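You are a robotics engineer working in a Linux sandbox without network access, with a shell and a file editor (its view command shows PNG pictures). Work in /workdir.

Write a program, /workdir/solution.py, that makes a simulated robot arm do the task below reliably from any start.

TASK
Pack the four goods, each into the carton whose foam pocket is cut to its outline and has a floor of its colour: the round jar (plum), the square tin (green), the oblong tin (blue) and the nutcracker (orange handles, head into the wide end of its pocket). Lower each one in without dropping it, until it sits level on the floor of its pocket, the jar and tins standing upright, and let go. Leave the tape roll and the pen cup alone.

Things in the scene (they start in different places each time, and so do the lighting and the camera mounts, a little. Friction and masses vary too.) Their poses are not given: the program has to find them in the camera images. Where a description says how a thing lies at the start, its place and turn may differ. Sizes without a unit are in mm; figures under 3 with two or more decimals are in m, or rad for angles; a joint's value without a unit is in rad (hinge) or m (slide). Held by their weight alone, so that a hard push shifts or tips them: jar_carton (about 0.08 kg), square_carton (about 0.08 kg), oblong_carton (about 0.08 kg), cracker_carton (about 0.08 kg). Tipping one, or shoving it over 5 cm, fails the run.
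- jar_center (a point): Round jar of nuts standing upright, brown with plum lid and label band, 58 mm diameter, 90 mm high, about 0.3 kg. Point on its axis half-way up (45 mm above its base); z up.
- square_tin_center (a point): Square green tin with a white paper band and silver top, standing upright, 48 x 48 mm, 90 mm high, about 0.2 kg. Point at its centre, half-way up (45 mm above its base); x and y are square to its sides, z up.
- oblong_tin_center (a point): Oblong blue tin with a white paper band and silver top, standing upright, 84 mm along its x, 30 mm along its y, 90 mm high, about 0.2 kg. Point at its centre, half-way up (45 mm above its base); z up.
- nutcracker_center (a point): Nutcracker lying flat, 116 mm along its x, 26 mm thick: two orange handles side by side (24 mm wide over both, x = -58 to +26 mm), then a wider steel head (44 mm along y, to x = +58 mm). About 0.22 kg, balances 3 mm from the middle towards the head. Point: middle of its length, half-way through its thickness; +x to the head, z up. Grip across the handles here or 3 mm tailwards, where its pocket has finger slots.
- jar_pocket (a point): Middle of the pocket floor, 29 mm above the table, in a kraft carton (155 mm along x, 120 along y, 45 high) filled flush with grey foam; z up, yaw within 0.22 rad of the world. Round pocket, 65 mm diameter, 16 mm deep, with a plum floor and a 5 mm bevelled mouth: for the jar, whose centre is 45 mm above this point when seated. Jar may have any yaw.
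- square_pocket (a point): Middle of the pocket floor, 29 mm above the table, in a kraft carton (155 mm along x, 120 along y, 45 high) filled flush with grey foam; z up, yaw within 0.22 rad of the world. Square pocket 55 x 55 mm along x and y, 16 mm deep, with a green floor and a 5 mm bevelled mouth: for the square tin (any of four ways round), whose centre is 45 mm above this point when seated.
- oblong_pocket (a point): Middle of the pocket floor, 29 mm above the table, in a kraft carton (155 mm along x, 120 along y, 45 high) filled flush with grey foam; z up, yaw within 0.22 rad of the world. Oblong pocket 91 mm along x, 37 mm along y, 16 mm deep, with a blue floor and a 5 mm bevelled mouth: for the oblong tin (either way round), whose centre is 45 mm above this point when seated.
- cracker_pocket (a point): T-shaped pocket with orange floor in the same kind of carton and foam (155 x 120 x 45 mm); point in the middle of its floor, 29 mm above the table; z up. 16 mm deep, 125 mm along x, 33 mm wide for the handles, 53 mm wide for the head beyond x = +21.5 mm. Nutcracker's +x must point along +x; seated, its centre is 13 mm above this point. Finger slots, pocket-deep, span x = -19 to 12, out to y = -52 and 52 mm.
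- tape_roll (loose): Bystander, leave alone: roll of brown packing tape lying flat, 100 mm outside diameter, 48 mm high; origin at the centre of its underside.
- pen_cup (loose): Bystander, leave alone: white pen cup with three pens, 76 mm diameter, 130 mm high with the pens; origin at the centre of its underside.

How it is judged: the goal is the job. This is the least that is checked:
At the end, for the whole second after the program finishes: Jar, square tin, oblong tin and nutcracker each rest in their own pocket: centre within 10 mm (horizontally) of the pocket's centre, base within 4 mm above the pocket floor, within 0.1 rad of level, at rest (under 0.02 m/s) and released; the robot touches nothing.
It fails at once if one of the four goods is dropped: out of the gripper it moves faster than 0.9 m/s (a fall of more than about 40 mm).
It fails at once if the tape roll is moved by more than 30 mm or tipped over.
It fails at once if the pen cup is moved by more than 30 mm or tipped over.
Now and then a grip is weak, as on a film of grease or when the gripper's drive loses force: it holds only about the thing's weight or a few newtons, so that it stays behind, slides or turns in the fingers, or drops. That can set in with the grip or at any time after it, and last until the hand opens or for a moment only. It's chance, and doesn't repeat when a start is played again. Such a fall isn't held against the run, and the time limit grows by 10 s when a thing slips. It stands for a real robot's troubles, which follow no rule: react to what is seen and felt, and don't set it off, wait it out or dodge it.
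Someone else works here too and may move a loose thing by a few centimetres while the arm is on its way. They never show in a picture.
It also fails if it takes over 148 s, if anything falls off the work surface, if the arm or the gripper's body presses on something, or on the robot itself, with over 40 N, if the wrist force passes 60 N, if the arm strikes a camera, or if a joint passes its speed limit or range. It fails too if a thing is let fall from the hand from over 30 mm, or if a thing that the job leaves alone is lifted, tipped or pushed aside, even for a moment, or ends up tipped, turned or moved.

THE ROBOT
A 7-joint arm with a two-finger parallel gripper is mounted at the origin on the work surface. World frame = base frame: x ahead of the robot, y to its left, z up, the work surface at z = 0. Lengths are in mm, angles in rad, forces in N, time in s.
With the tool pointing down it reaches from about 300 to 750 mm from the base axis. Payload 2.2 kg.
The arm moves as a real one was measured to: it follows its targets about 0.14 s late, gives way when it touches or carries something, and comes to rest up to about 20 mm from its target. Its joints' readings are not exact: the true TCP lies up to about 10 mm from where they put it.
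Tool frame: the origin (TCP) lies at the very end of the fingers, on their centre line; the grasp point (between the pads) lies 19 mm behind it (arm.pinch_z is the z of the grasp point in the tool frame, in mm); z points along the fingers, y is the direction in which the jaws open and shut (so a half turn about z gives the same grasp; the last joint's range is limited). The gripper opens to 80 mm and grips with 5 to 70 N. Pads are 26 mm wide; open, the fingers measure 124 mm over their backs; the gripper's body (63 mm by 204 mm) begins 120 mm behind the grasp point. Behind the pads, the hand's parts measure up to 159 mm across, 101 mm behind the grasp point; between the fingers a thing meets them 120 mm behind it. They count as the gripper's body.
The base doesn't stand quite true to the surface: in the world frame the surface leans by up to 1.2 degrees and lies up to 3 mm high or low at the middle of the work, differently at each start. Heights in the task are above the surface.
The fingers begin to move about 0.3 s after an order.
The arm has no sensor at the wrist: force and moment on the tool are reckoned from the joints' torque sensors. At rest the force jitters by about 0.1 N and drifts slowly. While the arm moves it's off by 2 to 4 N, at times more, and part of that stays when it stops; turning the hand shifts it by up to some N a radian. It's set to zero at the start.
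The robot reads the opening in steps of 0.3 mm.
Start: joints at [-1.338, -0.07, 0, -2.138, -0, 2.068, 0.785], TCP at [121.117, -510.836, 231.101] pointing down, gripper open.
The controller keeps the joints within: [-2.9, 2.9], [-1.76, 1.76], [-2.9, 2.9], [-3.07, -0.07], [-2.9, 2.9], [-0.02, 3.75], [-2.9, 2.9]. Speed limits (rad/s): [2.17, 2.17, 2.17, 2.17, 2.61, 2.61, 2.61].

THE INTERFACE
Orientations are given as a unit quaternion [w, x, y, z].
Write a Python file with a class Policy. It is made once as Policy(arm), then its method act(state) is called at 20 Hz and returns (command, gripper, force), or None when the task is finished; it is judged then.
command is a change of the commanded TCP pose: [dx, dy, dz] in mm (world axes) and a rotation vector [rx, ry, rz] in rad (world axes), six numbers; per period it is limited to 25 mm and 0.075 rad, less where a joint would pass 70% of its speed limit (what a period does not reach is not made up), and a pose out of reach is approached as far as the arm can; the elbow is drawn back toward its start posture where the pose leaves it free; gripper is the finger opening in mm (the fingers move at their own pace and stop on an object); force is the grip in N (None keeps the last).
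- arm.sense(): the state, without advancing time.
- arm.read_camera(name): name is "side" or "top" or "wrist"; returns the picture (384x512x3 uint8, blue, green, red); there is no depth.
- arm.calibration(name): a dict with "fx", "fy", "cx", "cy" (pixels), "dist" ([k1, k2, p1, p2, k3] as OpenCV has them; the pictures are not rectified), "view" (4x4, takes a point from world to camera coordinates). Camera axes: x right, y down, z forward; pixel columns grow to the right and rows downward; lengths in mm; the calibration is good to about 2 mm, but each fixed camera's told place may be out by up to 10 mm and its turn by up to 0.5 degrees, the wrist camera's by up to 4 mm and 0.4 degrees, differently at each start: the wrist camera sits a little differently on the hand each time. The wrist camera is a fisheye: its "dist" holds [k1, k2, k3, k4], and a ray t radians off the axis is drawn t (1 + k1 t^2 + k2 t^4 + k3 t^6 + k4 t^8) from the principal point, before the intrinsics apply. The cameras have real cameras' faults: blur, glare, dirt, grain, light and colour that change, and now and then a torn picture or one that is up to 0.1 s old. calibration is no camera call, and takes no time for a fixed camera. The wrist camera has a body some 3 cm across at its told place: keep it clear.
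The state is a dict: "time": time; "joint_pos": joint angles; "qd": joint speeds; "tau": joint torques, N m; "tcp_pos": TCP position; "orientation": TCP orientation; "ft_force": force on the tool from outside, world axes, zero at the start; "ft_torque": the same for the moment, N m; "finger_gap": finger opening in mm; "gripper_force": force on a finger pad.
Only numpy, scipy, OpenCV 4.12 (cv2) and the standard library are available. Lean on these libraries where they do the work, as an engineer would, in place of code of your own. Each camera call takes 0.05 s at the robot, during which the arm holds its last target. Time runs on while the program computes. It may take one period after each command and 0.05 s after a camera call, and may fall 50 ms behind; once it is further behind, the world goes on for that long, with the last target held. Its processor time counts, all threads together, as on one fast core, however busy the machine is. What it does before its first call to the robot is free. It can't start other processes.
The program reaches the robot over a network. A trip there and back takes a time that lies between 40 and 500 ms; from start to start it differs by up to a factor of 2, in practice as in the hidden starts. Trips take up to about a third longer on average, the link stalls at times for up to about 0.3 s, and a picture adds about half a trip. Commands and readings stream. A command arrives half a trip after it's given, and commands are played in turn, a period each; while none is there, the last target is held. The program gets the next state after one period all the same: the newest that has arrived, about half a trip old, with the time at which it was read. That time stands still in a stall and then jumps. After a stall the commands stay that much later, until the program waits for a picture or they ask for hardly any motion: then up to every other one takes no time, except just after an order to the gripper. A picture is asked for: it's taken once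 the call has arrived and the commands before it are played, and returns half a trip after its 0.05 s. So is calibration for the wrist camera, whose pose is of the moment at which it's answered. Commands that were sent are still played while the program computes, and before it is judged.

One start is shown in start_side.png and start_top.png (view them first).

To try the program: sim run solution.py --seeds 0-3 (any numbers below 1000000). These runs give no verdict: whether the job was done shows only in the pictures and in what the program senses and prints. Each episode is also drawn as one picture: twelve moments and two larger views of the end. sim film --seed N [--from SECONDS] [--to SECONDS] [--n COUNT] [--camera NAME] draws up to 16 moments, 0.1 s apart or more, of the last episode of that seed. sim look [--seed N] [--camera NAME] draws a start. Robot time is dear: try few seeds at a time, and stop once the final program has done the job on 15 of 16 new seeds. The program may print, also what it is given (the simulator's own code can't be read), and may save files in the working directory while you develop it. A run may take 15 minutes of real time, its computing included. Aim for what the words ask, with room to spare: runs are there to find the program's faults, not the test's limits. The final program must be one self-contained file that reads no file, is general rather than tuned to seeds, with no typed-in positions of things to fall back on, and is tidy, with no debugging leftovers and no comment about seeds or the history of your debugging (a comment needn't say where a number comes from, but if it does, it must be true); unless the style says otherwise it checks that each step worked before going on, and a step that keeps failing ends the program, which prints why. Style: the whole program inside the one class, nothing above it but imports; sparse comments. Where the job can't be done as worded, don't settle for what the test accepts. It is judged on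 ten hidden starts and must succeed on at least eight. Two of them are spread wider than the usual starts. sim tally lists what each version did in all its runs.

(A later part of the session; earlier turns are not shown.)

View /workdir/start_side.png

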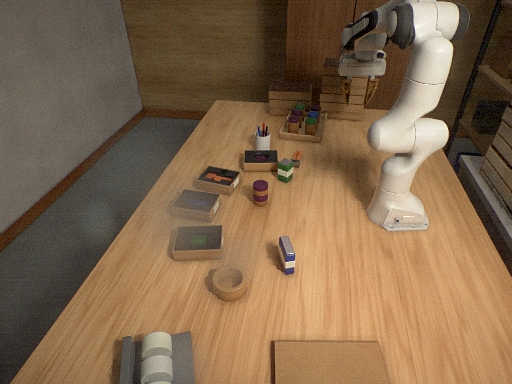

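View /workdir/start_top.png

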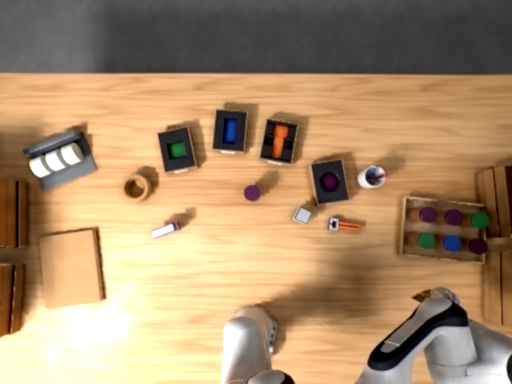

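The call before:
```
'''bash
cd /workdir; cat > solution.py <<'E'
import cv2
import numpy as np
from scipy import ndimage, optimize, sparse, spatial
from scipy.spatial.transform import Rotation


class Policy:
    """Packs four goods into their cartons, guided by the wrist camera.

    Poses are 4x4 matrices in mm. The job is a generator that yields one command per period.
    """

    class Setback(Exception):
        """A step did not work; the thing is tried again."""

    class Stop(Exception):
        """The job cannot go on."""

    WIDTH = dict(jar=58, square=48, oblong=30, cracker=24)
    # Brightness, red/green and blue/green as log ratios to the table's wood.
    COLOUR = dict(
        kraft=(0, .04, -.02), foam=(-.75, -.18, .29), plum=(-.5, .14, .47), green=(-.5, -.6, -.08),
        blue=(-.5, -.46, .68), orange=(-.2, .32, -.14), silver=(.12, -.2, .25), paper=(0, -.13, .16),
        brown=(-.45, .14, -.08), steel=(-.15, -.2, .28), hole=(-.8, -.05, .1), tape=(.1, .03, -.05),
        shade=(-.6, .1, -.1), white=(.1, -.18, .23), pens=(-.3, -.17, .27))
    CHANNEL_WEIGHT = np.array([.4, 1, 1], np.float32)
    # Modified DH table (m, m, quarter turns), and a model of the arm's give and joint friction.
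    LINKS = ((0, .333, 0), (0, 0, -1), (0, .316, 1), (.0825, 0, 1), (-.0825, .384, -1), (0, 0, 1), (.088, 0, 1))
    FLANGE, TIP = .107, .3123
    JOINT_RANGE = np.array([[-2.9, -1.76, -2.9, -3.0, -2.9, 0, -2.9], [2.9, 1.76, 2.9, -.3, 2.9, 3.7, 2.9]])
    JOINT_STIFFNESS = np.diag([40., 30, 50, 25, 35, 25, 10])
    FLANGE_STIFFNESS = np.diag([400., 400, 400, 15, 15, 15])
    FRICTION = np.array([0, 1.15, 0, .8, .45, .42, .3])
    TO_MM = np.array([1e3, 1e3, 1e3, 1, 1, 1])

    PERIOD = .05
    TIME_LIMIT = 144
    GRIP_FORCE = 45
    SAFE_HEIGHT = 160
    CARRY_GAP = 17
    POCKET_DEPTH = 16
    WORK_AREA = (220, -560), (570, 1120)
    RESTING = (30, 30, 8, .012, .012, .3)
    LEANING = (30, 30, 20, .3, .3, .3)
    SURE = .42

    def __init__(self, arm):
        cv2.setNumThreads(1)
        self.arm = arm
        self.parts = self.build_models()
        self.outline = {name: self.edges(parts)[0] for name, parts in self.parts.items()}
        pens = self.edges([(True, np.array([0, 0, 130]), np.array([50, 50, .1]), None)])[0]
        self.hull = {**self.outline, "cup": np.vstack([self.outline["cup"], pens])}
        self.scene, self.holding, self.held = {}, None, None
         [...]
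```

```text
[] [('cracker carton', 0.62), ('oblong carton', 0.81), ('square carton', 0.83), ('jar carton', 0.74), ('jar', 0.69), ('cracker', 0.48), ('cracker', 0.21), ('cracker', 0.27), ('cracker', 0.26), ('cracker', 0.2), ('cracker', 0.14), ('cracker', 0.14), ('cracker', 0.12), ('oblong', 0.54), ('square', 0.7), ('tape', 0.6), ('cup', 0.19), ('cup', 0.16), ('cup', 0.14), ('cup', 0.71)] [ 524.24 -466.73  -15.85] 2.424105113
[ 0. -0.  0.  0. -0.  0.] [-11.52  16.59  17.98]
   jar 80 16 0.59 0.59 True 35 14 [ 49.  57.  88.  98.  99. 100.] [0.14 0.05 0.11]
   square 72 36 0.14 -0.19 True 32 8 [52. 83. 93. 94. 94. 95.] [0.03 0.02 0.06]
   oblong 54 59 -0.46 -0.15 True 117 90 [ 51.  50.  49.  48.  48.  47.  46.  46.  45.  44.  44.  43.  43.  42.  58.  88.  88. 103. 134. 164.] [0.02 0.01 0.05]
   cracker 48 34 -0.18 0.07 True 33 3 [54. 70. 71. 72. 72. 73.] [0.02 0.   0.05]
[] [('cracker carton', 0.72), ('oblong carton', 0.79), ('square carton', 0.78), ('jar carton', 0.76), ('jar', 0.67), ('cracker', 0.7), ('oblong', 0.65), ('square', 0.71), ('tape', 0.74), ('cup', 0.2), ('cup', 0.23), ('cup', 0.22), ('cup', 0.68)] [ 451.49 -457.98   -6.98] 2.2247967550000003
[ 0. -0. -0.  0. -0.  0.] [-1.31 -3.49  1.29]
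   jar 80 95 0.59 0.59 True 39 15 [49. 51. 81. 96. 96. 96. 96.] [0.16 0.05 0.08]
   square 72 72 0.39 -0.12 True 99 74 [49. 50. 50. 50. 50. 50. 50. 50. 50. 50. 50. 53. 83. 93. 93. 93. 93.] [0.04 0.01 0.04]
   oblong 54 91 0.45 0.0 True 43 18 [49. 49. 67. 97. 96. 96. 96. 96.] [0.02 0.01 0.03]
   cracker 48 111 1.11 3.1 True 105 75 [19. 19. 19. 19. 19. 19. 19. 19. 19. 19. 19. 19. 48. 63. 63. 62. 62. 62.] [0.01 0.   0.03]
[] [('cracker carton', 0.73), ('oblong carton', 0.76), ('square carton', 0.73), ('jar carton', 0.78), ('jar', 0.59), ('cracker', 0.6), ('oblong', 0.62), ('square', 0.6), ('tape', 0.7), ('cup', 0.19), ('cup', 0.7)] [ 406.81 -413.77  -15.38] 2.1778468769999995
[ 0. -0.  0.  0. -0.  0.] [-19.19  29.06  15.65]
   jar 80 31 0.98 0.98 True 67 46 [140. 121.  99.  99.  94.  65.  54.  82. 102. 102. 101. 101.] [0.14 0.04 0.08]
   square 72 17 0.48 -0.13 True 72 46 [49. 72. 72. 73. 73. 73. 49. 75. 95. 96. 97. 97.] [0.03 0.01 0.05]
   oblong 54 63 -0.88 0.01 True 44 19 [45. 45. 55. 86. 91. 91. 91. 91.] [0.02 0.01 0.04]
   cracker 48 35 0.99 3.36 True 114 80 [17. 16. 15. 14. 14. 14. 14. 14. 15. 15. 16. 17. 22. 53. 67. 68. 69. 70. 71.] [0.02 0.   0.04]
[] [('cracker carton', 0.67), ('oblong carton', 0.7), ('square carton', 0.65), ('jar carton', 0.65), ('jar', 0.81), ('cracker', 0.73), ('oblong', 0.66), ('square', 0.58), ('tape', 0.65), ('cup', 0.2), ('cup', 0.19), ('cup', 0.13), ('cup', 0.68)] [ 466.37 -449.7    -8.5 ] 1.886519139999999
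[ 0. -0.  0.  0. -0.  0.] [-3.51  0.63  5.9 ]
   jar 80 55 0.59 0.59 True 153 129 [47. 47. 47. 48. 48. 48. 48. 49. 49. 49. 49. 49. 50. 50. 50. 50. 50. 50. 50. 51. 52. 82. 97. 97. 97. 97.] [0.11 0.04 0.05]
   square 72 118 1.29 1.55 True 120 94 [51. 51. 51. 50. 50. 50. 50. 50. 49. 49. 49. 49. 49. 49. 49. 74. 93. 93. 93. 93.] [0.02 0.01 0.04]
   oblong 54 154 1.64 3.17 True 57 28 [48. 49. 49. 49. 75. 95. 95. 95. 95. 95.] [0.02 0.01 0.03]
   cracker 48 84 3.78 -0.0 True 88 58 [19. 19. 19. 19. 19. 18. 18. 18. 18. 42. 64. 63. 63. 63. 63.] [0.01 0.   0.03]
[] [('cracker carton', 0.75), ('oblong carton', 0.75), ('square carton', 0.8), ('jar carton', 0.76), ('jar', 0.63), ('cracker', 0.6), ('oblong', 0.57), ('square', 0.65), ('tape', 0.69), ('cup', 0.23), ('cup', 0.18), ('cup', 0.15), ('cup', 0.71)] [ 654.5  -551.26  -20.93] 2.436656116
[ 0. -0.  0.  0. -0.  0.] [-9.26  9.83 21.55]
   jar 80 29 0.59 0.59 True 86 62 [46. 45. 45. 44. 43. 43. 42. 41. 40. 46. 75. 85. 86. 86. 86.] [0.14 0.05 0.08]
   square 72 20 -0.16 -0.19 True 73 37 [42. 43. 44. 44. 45. 45. 67. 74. 95. 95. 96. 97. 97.] [0.04 0.02 0.05]
   oblong 54 54 1.7 3.04 True 30 7 [ 64.  95. 100. 101. 102.] [0.02 0.01 0.04]
   cracker 48 50 3.09 0.16 True 58 0 [65. 65. 65. 66. 66. 66. 65. 65. 64. 63.] [0.02 0.   0.04]
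[] [('cracker carton', 0.71), ('oblong carton', 0.79), ('square carton', 0.8), ('jar carton', 0.79), ('jar', 0.7), ('cracker', 0.58), ('oblong', 0.65), ('square', 0.67), ('tape', 0.65), ('cup', 0.22), ('cup', 0.31), ('cup', 0.68)] [ 452.6  -469.16   -8.36] 2.105381093000002
[ 0. -0.  0.  0. -0.  0.] [-4.06  6.51 11.6 ]
   jar 80 26 0.59 0.59 True 44 23 [52. 52. 52. 73. 98. 98. 98. 97.] [0.17 0.05 0.09]
   square 72 30 1.32 1.51 True 116 92 [ 48.  48.  48.  48.  49.  49.  50.  50.  50.  51.  51.  52.  52.  53.  59.  90. 100. 100. 101. 101.] [0.04 0.02 0.05]
   oblong 54 94 1.62 0.17 True 49 26 [50. 50. 50. 56. 86. 95. 95. 95. 94.] [0.02 0.01 0.04]
   cracker 48 32 0.98 3.28 True 30 0 [71. 71. 71. 71. 71.] [0.02 0.   0.03]
[] [('cracker carton', 0.69), ('oblong carton', 0.76), ('square carton', 0.8), ('jar carton', 0.78), ('jar', 0.72), ('cracker', 0.65), ('oblong', 0.5), ('square', 0.48), ('square', 0.18), ('square', 0.09), ('square', 0.23), ('square', 0.08), ('square', 0.06), ('square', 0.29), ('square', 0.1), ('tape', 0.66), ('cup', 0.24), ('cup', 0.18), ('cup', 0.64)] [ 525.31 -479.27   -7.84] 2.7893034929999985
[ 0. -0. -0.  0. -0.  0.] [-9.04  5.51  0.4 ]
   jar 80 31 0.59 0.59 True 38 16 [46. 46. 72. 92. 92. 92. 92.] [0.13 0.04 0.07]
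   square 72 99 1.13 1.53 True 66 39 [45. 45. 46. 46. 46. 47. 77. 92. 92. 92. 92.] [0.03 0.01 0.04]
   oblong 54 42 2.01 -0.1 True 61 25 [45. 45. 45. 45. 67. 72. 92. 92. 92. 92. 92.] [0.02 0.01 0.03]
   cracker 39 9 1.6 -0.03 True 170 139 [61. 61. 31. 15. 15. 14. 14. 14. 14. 14. 14. 14. 14. 14. 14. 15. 15. 15. 15. 15. 15. 15. 25. 55. 60. 60. 60. 61. 61.] [0.02 0.   0.03]
```

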